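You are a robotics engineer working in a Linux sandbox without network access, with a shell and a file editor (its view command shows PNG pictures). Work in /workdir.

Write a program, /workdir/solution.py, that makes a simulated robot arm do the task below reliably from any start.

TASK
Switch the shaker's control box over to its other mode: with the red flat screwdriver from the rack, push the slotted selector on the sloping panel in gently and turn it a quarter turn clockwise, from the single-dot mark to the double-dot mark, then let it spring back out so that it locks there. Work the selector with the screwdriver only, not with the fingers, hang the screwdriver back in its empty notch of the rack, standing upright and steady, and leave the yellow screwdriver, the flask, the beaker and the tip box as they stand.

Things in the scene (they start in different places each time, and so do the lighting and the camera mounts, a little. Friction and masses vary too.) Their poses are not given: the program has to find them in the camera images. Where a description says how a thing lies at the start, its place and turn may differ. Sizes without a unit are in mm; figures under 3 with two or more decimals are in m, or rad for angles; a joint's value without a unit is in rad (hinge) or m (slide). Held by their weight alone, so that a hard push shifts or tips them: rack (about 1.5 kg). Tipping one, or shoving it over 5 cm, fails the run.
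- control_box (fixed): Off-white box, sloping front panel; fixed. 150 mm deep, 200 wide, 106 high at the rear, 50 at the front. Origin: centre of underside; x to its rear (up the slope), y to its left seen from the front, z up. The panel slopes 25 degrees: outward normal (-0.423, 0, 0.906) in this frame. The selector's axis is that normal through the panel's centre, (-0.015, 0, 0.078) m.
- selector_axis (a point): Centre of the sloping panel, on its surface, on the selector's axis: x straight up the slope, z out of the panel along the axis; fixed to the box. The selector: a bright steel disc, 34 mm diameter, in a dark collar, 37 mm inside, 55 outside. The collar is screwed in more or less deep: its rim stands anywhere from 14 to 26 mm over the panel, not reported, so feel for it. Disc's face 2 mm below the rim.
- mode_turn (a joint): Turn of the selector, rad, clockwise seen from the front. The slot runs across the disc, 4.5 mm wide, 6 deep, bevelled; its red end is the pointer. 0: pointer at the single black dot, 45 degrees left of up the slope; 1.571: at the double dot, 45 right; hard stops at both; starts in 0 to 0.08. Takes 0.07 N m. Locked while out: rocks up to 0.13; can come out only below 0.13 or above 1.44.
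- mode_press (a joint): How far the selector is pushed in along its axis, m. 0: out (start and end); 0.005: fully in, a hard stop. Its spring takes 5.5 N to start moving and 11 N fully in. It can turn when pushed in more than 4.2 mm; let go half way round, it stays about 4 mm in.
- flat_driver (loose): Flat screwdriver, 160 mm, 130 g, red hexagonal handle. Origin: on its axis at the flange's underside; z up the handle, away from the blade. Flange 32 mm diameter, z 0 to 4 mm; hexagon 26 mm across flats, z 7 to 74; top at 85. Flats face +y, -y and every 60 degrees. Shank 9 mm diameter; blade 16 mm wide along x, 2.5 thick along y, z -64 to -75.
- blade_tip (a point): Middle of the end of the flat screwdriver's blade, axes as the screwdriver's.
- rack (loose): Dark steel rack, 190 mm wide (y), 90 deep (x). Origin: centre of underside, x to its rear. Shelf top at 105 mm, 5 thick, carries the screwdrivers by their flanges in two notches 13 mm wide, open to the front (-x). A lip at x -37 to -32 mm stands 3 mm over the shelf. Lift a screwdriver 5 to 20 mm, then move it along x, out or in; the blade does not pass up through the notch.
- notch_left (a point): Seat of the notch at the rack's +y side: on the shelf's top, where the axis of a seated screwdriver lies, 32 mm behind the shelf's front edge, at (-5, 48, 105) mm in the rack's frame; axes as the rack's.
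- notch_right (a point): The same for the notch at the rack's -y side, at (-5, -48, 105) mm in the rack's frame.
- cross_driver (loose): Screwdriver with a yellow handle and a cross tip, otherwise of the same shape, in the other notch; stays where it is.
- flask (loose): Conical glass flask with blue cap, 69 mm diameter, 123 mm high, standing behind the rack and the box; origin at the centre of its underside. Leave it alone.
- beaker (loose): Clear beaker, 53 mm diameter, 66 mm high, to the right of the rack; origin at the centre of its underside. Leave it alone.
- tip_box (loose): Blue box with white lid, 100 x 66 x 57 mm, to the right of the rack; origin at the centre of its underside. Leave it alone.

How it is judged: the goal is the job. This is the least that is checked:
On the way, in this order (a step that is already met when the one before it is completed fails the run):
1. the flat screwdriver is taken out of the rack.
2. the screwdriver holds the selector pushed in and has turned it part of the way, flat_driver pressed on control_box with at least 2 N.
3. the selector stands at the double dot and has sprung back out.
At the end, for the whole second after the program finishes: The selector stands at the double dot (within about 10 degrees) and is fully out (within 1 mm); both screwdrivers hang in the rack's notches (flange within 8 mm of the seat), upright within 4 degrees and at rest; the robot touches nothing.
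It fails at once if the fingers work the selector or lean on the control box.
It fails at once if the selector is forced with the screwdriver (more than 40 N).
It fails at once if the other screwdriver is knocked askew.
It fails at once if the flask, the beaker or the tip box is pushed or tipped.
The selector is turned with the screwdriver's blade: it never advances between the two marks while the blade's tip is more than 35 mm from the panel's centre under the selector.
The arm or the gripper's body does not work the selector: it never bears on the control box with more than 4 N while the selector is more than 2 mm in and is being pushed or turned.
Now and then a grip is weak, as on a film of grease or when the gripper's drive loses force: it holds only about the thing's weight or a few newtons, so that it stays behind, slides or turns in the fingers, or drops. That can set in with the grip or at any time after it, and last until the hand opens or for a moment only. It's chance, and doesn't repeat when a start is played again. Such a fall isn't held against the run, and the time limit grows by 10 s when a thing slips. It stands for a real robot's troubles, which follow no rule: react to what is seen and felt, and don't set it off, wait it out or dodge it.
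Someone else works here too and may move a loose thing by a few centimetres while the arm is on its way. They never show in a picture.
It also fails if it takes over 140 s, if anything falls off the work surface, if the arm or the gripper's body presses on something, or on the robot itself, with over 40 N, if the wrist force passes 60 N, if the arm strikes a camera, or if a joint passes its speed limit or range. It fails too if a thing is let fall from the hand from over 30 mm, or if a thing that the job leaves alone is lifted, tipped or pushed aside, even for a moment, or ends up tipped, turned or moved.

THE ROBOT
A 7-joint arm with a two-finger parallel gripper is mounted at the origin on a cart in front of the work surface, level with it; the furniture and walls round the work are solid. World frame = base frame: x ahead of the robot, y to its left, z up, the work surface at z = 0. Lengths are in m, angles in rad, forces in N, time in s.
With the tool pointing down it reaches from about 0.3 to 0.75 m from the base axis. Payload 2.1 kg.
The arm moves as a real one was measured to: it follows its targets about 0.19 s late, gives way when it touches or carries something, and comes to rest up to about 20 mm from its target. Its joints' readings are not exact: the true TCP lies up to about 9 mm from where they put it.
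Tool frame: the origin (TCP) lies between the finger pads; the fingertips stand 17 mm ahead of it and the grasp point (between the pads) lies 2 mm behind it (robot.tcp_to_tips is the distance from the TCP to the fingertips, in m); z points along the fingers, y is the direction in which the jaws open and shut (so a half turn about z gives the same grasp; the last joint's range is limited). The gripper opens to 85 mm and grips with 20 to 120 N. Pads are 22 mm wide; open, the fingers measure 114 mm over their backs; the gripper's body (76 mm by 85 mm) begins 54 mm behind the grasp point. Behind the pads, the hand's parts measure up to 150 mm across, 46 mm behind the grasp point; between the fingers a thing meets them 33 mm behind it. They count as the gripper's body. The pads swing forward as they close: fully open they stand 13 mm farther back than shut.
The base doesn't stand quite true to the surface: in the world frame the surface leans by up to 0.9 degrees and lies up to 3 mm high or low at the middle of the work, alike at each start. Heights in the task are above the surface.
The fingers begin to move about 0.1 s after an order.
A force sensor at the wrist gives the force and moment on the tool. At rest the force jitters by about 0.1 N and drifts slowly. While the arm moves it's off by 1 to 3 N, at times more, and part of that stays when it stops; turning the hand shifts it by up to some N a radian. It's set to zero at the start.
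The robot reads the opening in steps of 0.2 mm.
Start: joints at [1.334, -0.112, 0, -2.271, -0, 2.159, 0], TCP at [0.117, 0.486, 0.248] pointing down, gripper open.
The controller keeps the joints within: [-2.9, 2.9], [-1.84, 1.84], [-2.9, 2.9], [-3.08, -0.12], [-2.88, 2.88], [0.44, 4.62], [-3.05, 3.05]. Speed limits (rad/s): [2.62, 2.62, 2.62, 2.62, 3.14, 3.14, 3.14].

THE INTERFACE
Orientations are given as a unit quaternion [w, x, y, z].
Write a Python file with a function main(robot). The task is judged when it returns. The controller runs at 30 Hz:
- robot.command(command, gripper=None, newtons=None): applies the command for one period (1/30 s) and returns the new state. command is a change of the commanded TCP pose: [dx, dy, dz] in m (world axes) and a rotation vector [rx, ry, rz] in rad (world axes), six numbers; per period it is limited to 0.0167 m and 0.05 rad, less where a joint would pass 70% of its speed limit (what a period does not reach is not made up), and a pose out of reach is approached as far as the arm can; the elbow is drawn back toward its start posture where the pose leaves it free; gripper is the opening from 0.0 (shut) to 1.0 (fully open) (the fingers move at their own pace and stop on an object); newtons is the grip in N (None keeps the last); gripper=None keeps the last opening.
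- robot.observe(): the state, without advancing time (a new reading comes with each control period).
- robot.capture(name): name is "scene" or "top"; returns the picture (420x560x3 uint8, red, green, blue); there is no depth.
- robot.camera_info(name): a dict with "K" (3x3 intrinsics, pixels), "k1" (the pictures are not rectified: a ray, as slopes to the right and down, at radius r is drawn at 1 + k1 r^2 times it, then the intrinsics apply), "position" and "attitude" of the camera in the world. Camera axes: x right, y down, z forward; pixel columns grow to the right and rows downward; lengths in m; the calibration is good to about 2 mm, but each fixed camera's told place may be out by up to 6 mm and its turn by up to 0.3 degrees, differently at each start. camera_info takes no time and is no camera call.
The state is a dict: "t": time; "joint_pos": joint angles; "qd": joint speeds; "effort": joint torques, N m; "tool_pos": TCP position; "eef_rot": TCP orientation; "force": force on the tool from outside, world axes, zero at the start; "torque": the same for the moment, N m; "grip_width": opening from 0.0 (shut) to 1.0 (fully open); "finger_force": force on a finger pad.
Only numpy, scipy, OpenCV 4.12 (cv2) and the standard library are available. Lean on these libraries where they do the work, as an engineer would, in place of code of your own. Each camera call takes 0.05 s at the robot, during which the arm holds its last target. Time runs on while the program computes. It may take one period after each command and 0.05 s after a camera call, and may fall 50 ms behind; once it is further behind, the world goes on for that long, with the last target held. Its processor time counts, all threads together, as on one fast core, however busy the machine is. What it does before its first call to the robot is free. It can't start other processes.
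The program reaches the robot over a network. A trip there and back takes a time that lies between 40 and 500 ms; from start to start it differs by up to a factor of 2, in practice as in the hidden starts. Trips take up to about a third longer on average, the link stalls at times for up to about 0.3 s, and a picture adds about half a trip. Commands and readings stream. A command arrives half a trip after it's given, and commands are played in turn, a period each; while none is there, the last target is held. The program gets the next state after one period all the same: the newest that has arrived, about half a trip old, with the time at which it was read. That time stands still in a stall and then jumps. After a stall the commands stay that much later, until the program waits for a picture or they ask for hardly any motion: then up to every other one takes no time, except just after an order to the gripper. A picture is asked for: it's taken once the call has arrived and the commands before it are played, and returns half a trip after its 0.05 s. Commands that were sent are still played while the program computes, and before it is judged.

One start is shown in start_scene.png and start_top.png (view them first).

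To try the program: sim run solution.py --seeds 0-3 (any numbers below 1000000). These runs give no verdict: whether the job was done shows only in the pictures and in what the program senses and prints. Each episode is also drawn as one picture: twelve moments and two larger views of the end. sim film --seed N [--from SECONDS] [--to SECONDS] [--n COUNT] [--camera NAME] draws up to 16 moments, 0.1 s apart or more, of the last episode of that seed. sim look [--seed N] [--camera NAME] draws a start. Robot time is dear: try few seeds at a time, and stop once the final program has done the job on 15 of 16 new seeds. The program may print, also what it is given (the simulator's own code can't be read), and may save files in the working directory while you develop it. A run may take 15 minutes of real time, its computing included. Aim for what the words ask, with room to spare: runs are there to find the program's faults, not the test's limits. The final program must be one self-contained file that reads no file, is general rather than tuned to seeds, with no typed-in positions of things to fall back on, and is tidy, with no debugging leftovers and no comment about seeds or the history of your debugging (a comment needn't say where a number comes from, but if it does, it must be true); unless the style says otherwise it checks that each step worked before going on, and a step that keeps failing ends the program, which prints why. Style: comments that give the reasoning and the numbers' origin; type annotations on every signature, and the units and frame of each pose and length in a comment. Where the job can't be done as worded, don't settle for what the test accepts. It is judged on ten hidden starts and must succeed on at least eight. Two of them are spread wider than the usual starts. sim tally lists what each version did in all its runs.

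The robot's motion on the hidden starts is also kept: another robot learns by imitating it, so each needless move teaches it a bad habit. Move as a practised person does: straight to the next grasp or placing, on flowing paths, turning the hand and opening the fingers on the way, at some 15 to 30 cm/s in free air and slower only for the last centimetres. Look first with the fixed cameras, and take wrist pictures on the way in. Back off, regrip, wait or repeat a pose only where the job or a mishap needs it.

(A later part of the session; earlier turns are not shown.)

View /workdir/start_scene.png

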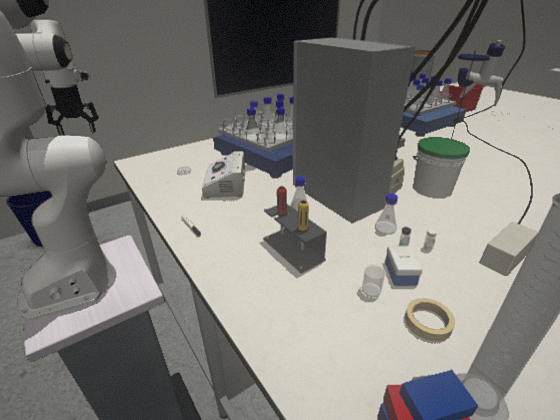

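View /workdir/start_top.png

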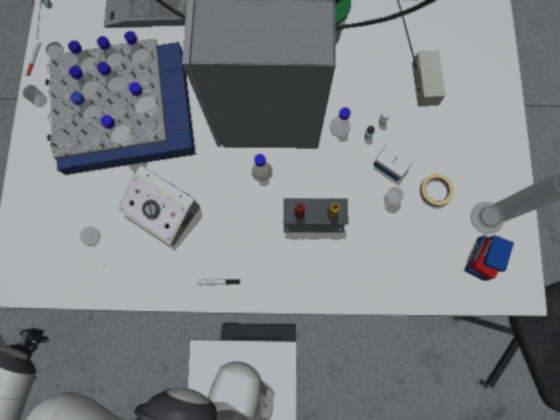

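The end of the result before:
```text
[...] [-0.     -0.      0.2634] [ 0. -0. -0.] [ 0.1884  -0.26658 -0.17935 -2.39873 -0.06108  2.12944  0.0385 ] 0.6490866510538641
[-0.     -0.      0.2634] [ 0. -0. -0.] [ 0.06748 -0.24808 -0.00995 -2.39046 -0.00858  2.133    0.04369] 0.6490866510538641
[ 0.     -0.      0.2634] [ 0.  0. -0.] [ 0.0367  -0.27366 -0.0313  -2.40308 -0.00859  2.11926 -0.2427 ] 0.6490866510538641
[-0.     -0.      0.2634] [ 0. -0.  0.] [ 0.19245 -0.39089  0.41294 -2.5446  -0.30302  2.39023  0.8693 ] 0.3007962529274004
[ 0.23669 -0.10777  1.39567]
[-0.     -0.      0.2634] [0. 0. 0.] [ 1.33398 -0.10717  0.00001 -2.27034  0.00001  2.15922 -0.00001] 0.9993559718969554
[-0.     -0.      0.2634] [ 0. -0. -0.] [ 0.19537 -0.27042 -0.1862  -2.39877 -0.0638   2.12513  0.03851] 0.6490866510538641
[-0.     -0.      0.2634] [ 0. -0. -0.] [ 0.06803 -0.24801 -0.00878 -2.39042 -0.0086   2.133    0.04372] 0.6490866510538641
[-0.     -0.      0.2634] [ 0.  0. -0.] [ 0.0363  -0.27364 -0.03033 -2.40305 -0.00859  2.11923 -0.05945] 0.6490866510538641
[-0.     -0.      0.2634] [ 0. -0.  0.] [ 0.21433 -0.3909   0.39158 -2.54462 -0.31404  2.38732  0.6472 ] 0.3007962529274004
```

```bash
cd /workdir; cat >> dev/kin.py <<'E'
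Q0=np.array([1.334,-0.112,0,-2.271,0,2.159,0])
def fkj(q):
    F=frames(q); R=F[-1][:3,:3]; p=F[-1][:3,3]+0.2634*R[:,2]
    Z=np.array([f[:3,2] for f in F]); O=np.array([f[:3,3] for f in F])
    return p,R,np.vstack([np.cross(Z,p-O).T,Z.T])
def ikseq(ps,Rs,al,q=None):
    q=Q0.copy() if q is None else q.copy();out=[]
    for pt,Rt in zip(ps,Rs):
        for it in range(3):
            p,R,J=fkj(q); e=np.r_[pt-p,Rot.from_matrix(Rt@R.T).as_rotvec()]; Ji=np.linalg.pinv(J)
            q=q+Ji@e+(al*(np.eye(7)-Ji@J)@(Q0-q) if it==0 else 0)
        out.append(q)
    return np.array(out)
E
cat > dev/a3.py <<'E'
import pickle,numpy as np,cv2,sys
sys.path.insert(0,'dev'); from kin import *; from plot import plot
np.set_printoptions(precision=4,suppress=True,linewidth=150)
d=pickle.load(open('data/s_000.pkl','rb')); L=d['log']
t=np.array([l[2]['t'] for l in L]); pc=np.array([l[0] for l in L]); q=np.array([l[2]['joint_pos'] for l in L]); tau=np.array([l[2]['effort'] for l in L])
Rc=Rot.from_quat([l[1] for l in L]).as_matrix()
p0,R0,_=fkj(Q0); print(p0,pc[0]); pc=pc+p0-pc[0]; Rc=Rc@(Rc[0].T@R0)
n=np.arange(len(t))/30
best=None
for al in (0.003,0.005,0.01,0.015,0.02,0.03,0.05):
    qd=ikseq(pc,Rc,al); e=np.abs(qd[:-15,2]-q[15:,2]).mean(); print(al,e)
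    if best is None or e<best[0]: best=(e,qd)
qd=best[1]
sl=slice(150,600)
plot('pics/p.png',[('j%d  qd(red) q(green) mrad'%(j+1),n[sl],np.c_[qd[sl,j]-qd[sl,j].mean(),q[sl,j]-qd[sl,j].mean(),(tau[sl,j]-tau[sl,j].mean())/100]*1e3) for j in range(7)],H=200)
E
python3 dev/a3.py
```

View /workdir/pics/p.png

```text
[0.1173 0.486  0.2484] [0.1173 0.4859 0.2463]
0.003 0.46761139480666797
0.005 0.46579069221456243
0.01 0.4647648702423636
0.015 0.46482035329948496
0.02 0.4650091555255547
0.03 0.4653284646457766
0.05 0.46565536554723413
```

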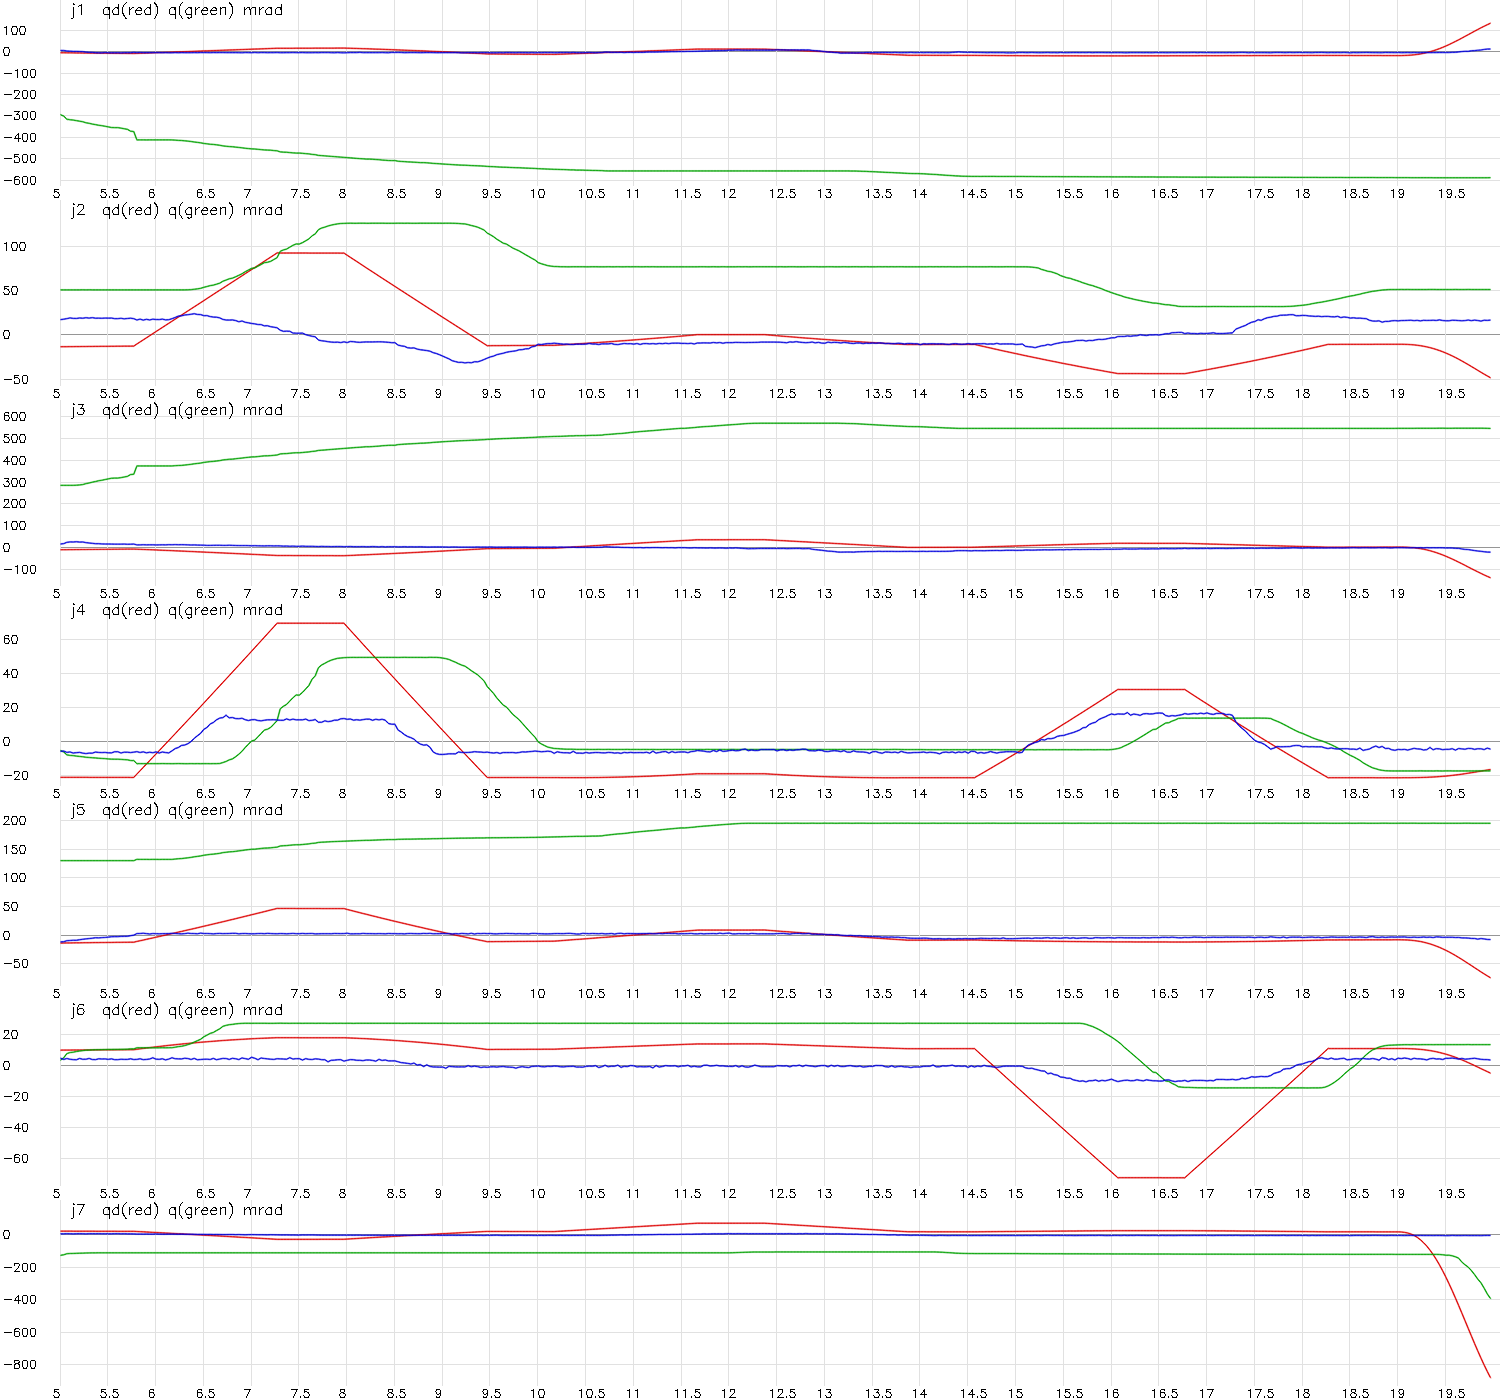

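```bash
cd /workdir; cat > dev/a4.py <<'E'
import pickle,numpy as np,cv2,sys
sys.path.insert(0,'dev'); from kin import *; from plot import plot
np.set_printoptions(precision=3,suppress=True,linewidth=150)
d=pickle.load(open('data/s_000.pkl','rb')); L=d['log']
t=np.array([l[2]['t'] for l in L]); pc=np.array([l[0] for l in L]); q=np.array([l[2]['joint_pos'] for l in L]); tau=np.array([l[2]['effort'] for l in L]); v=np.array([l[2]['qd'] for l in L])
Rc=Rot.from_quat([l[1] for l in L]).as_matrix()
p0,R0,_=fkj(Q0)
n=np.arange(len(t))/30
def ik2(ps,Rs,al,W):
    q=Q0.copy();out=[]
    for pt,Rt in zip(ps,Rs):
        for it in range(2):
            p,R,J=fkj(q); e=np.r_[pt-p,Rot.from_matrix(Rt@R.T).as_rotvec()]; Ji=np.linalg.pinv(J)
            q=q+Ji@e+(al*(np.eye(7)-Ji@J)@(W*(Q0-q)) if it==0 else 0)
        out.append(q)
    return np.array(out)
for off in (0,1):
  P=pc+off*(p0-pc[0]); RR=Rc@(Rc[0].T@R0) if off else Rc
  best=None
  for W in ([0,0,1,0,0,0,0],[0,0,1,0,1,0,0],[0,1,1,1,1,1,0]):
   for al in (0.02,0.03,0.04,0.05,0.07):
    qd=ik2(P,RR,al,np.array(W)); e=np.abs(qd[:-12,2]-q[12:,2]).mean(); print(off,W,al,e)
    if best is None or e<best[0]: best=(e,qd)
qd=best[1]
sl=slice(170,580)
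plot('pics/p.png',[('j%d  qd(red) q(green) mrad'%(j+1),n[sl],np.c_[qd[sl,j]-qd[sl,j].mean(),q[sl,j]-qd[sl,j].mean(),(tau[sl,j]-tau[sl,j].mean())/100]*1e3) for j in range(7)],H=200)
Kq=np.diag([40,30,50,25,35,25,10.]);Kx=np.diag([400,400,400,15,15,15.])
T=np.array([(Kq+(J:=fkj(q[i+9])[2]).T@Kx@J)@(qd[i]-q[i+9]) for i in range(len(q)-9)]+[np.zeros(7)]*9)
plot('pics/p2.png',[('j%d spring torque, v*10'%(j+1),n[sl],np.c_[T[sl,j],np.roll(v,-9,0)[sl,j]*10,np.roll(tau,-9,0)[sl,j]-tau[sl,j].mean()]) for j in range(7)],H=200)
E
python3 dev/a4.py
```

View /workdir/pics/p.png

View /workdir/pics/p2.png

```text
0 [0, 0, 1, 0, 0, 0, 0] 0.02 0.021726565836363006
0 [0, 0, 1, 0, 0, 0, 0] 0.03 0.038695570464399406
0 [0, 0, 1, 0, 0, 0, 0] 0.04 0.06118431509014587
0 [0, 0, 1, 0, 0, 0, 0] 0.05 0.0763612429593287
0 [0, 0, 1, 0, 0, 0, 0] 0.07 0.09546784714998462
0 [0, 0, 1, 0, 1, 0, 0] 0.02 0.021353178814322304
0 [0, 0, 1, 0, 1, 0, 0] 0.03 0.03111623639251803
0 [0, 0, 1, 0, 1, 0, 0] 0.04 0.04398595960136993
0 [0, 0, 1, 0, 1, 0, 0] 0.05 0.05434085707063803
0 [0, 0, 1, 0, 1, 0, 0] 0.07 0.0691039516263705
0 [0, 1, 1, 1, 1, 1, 0] 0.02 0.014375255326745105
0 [0, 1, 1, 1, 1, 1, 0] 0.03 0.03335962878164328
0 [0, 1, 1, 1, 1, 1, 0] 0.04 0.0518139234452556
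0 [0, 1, 1, 1, 1, 1, 0] 0.05 0.06411622796418533
0 [0, 1, 1, 1, 1, 1, 0] 0.07 0.07921281655217559
1 [0, 0, 1, 0, 0, 0, 0] 0.02 0.021319838642926577
1 [0, 0, 1, 0, 0, 0, 0] 0.03 0.03805811823569218
1 [0, 0, 1, 0, 0, 0, 0] 0.04 0.060566454647518496
1 [0, 0, 1, 0, 0, 0, 0] 0.05 0.07578742961950181
1 [0, 0, 1, 0, 0, 0, 0] 0.07 0.09498402314766065
1 [0, 0, 1, 0, 1, 0, 0] 0.02 0.021501164676254663
1 [0, 0, 1, 0, 1, 0, 0] 0.03 0.03137220432279026
1 [0, 0, 1, 0, 1, 0, 0] 0.04 0.04388888735704006
1 [0, 0, 1, 0, 1, 0, 0] 0.05 0.05396442401953859
1 [0, 0, 1, 0, 1, 0, 0] 0.07 0.06857735000550008
1 [0, 1, 1, 1, 1, 1, 0] 0.02 0.014546905424878598
1 [0, 1, 1, 1, 1, 1, 0] 0.03 0.033206162699334525
1 [0, 1, 1, 1, 1, 1, 0] 0.04 0.05146962324602718
1 [0, 1, 1, 1, 1, 1, 0] 0.05 0.06375986830850407
1 [0, 1, 1, 1, 1, 1, 0] 0.07 0.07883544602486524
```

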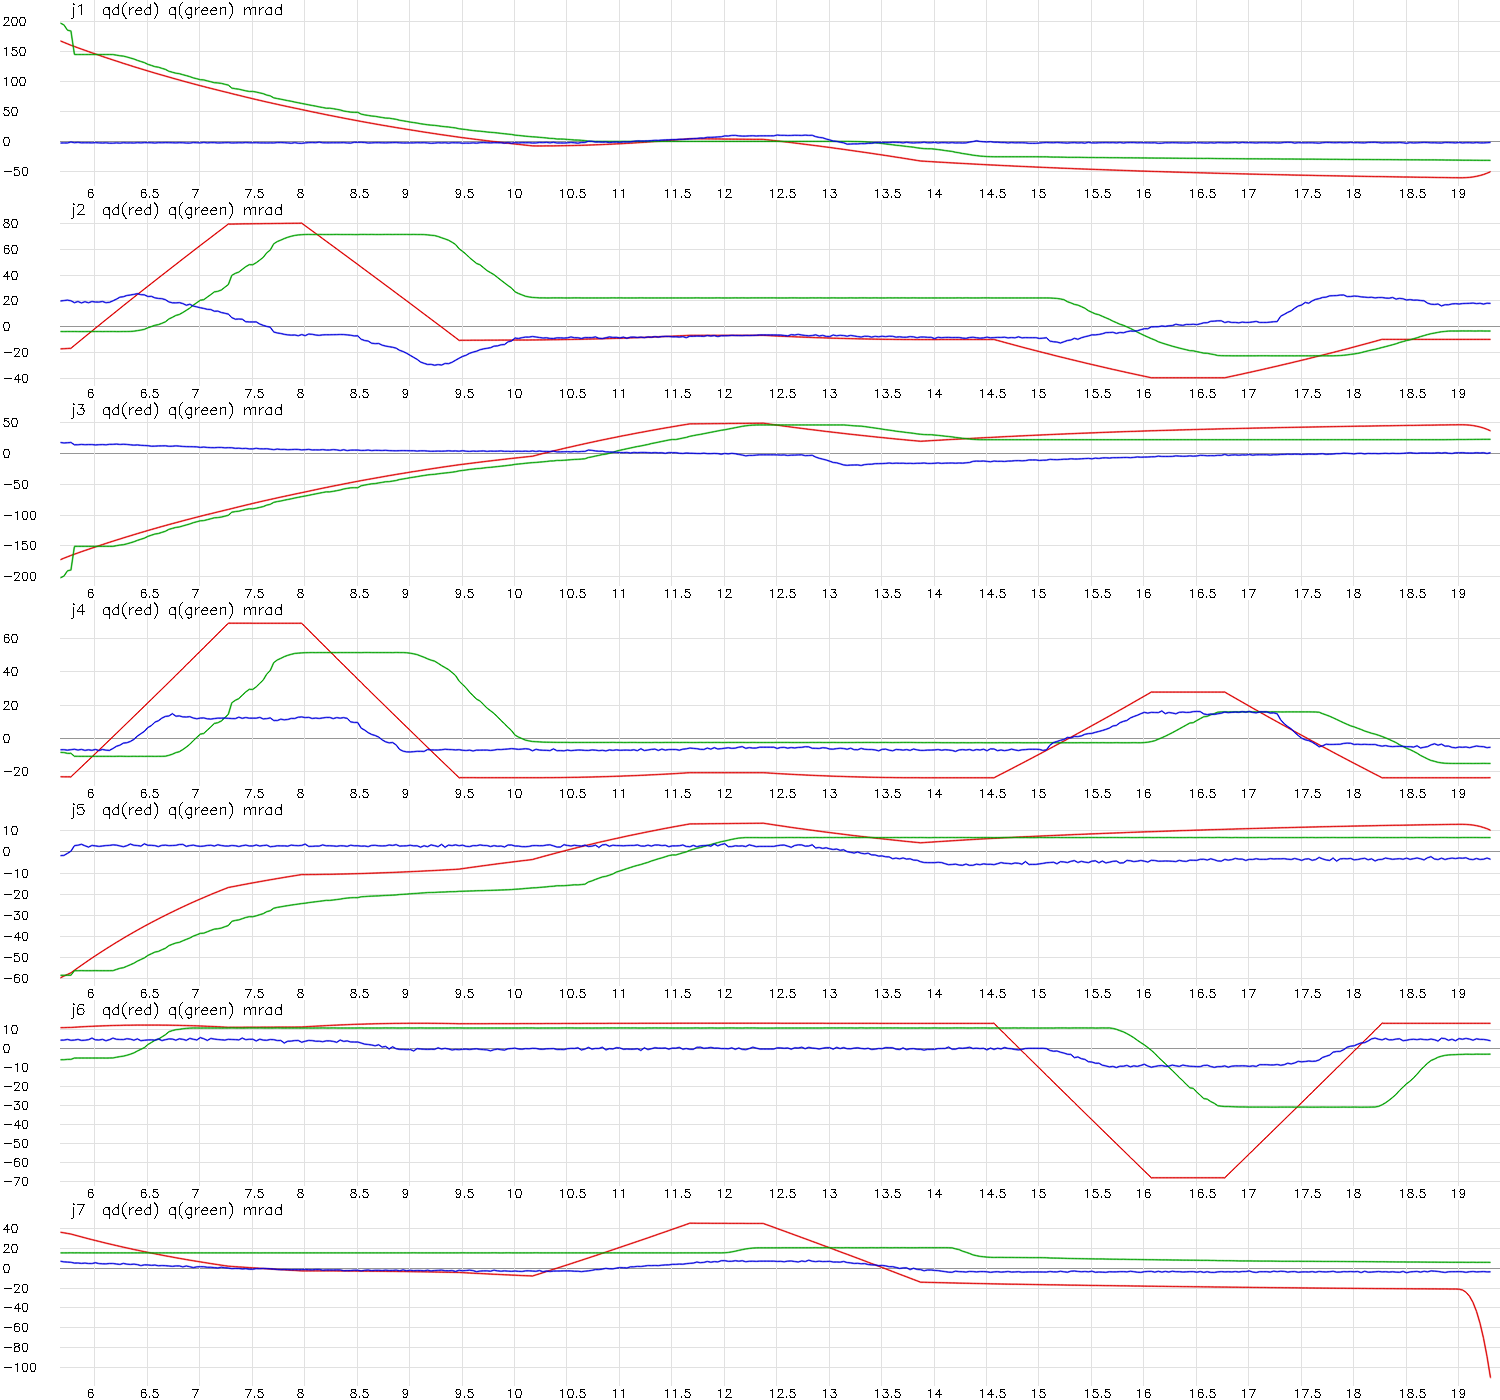

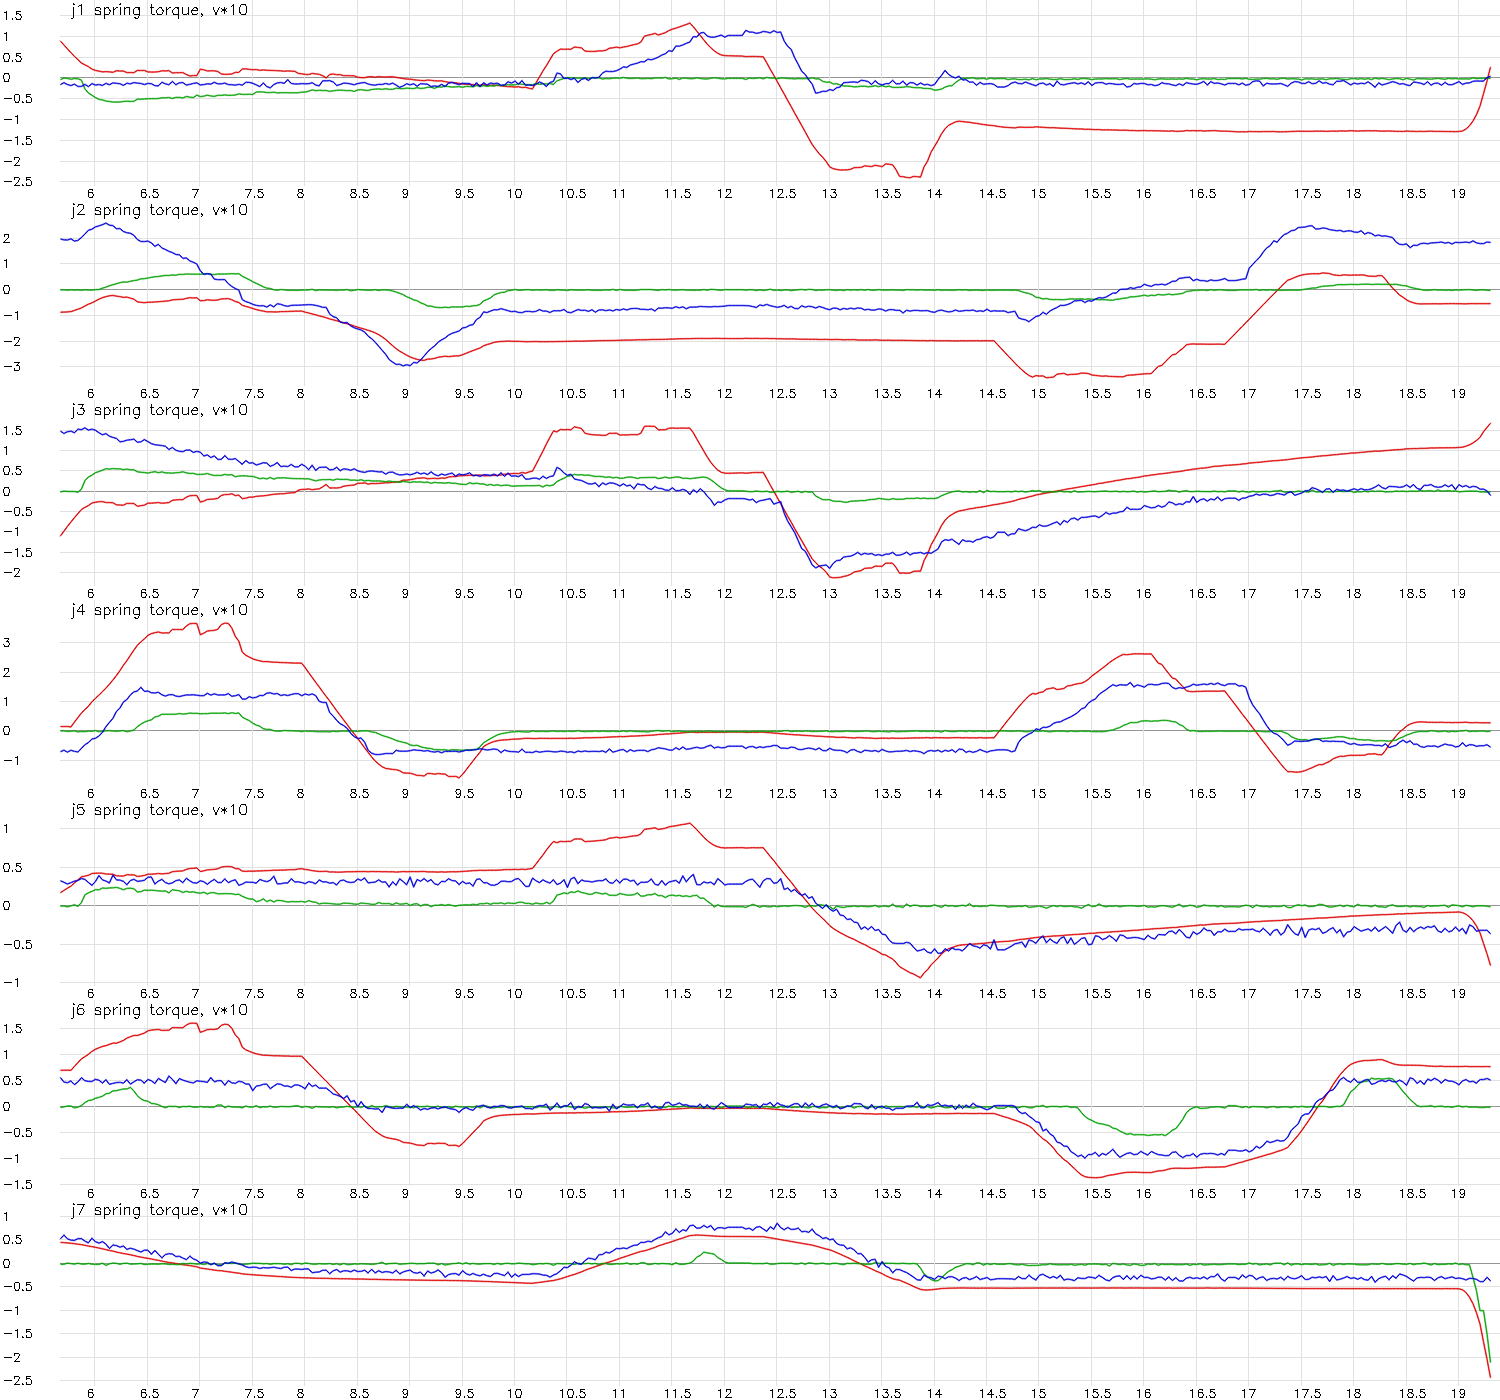

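```bash
cd /workdir; rm data/g_*; cat > dev/grab.py <<'E'
import numpy as np, pickle
def main(robot):
    d={}
    for n in ('scene','top'):
        d[n+'_info']=robot.camera_info(n)
        d[n]=robot.capture(n)
    d['s']=robot.observe()
    k='%06d'%(abs(d['top_info']['position'][1])*1e8%1e6)
    pickle.dump(d,open('data/g_%s.pkl'%k,'wb'))
    print('ID',k,d['s']['t'])
E
sim run dev/grab.py --seeds 0-19 > o.txt; python3 - <<'E'
import re,os
t=open('o.txt').read()
for s,k,tt in re.findall(r'seed (\d+): ran.*?ID (\d+) (\S+)',t,re.S):
    os.rename('data/g_%s.pkl'%k,'data/start_%d.pkl'%int(s)); print(s,tt,end='; ')
import pickle,cv2,numpy as np
D=[pickle.load(open('data/start_%d.pkl'%i,'rb')) for i in range(20)]
def mont(ims,c): return np.vstack([np.hstack(ims[i:i+c]) for i in range(0,len(ims),c)])
cv2.imwrite('pics/m.png',mont([cv2.resize(d['top'][130:310,80:400],None,fx=1.5,fy=1.5,interpolation=cv2.INTER_CUBIC) for d in D],4)[...,::-1])
cv2.imwrite('pics/m2.png',mont([cv2.resize(d['scene'][130:300,160:370],None,fx=2,fy=2,interpolation=cv2.INTER_CUBIC) for d in D],4)[...,::-1])
E
```

View /workdir/pics/m.png

View /workdir/pics/m2.png

```text
0 1.2083; 1 1.0833; 2 0.9667; 3 0.725; 4 0.9167; 5 1.3833; 6 0.95; 7 0.9083; 8 1.0; 9 0.8167; 10 0.9083; 11 1.175; 12 0.85; 13 1.1667; 14 0.9583; 15 1.0; 16 0.8333; 17 0.95; 18 1.0833; 19 0.975;
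```

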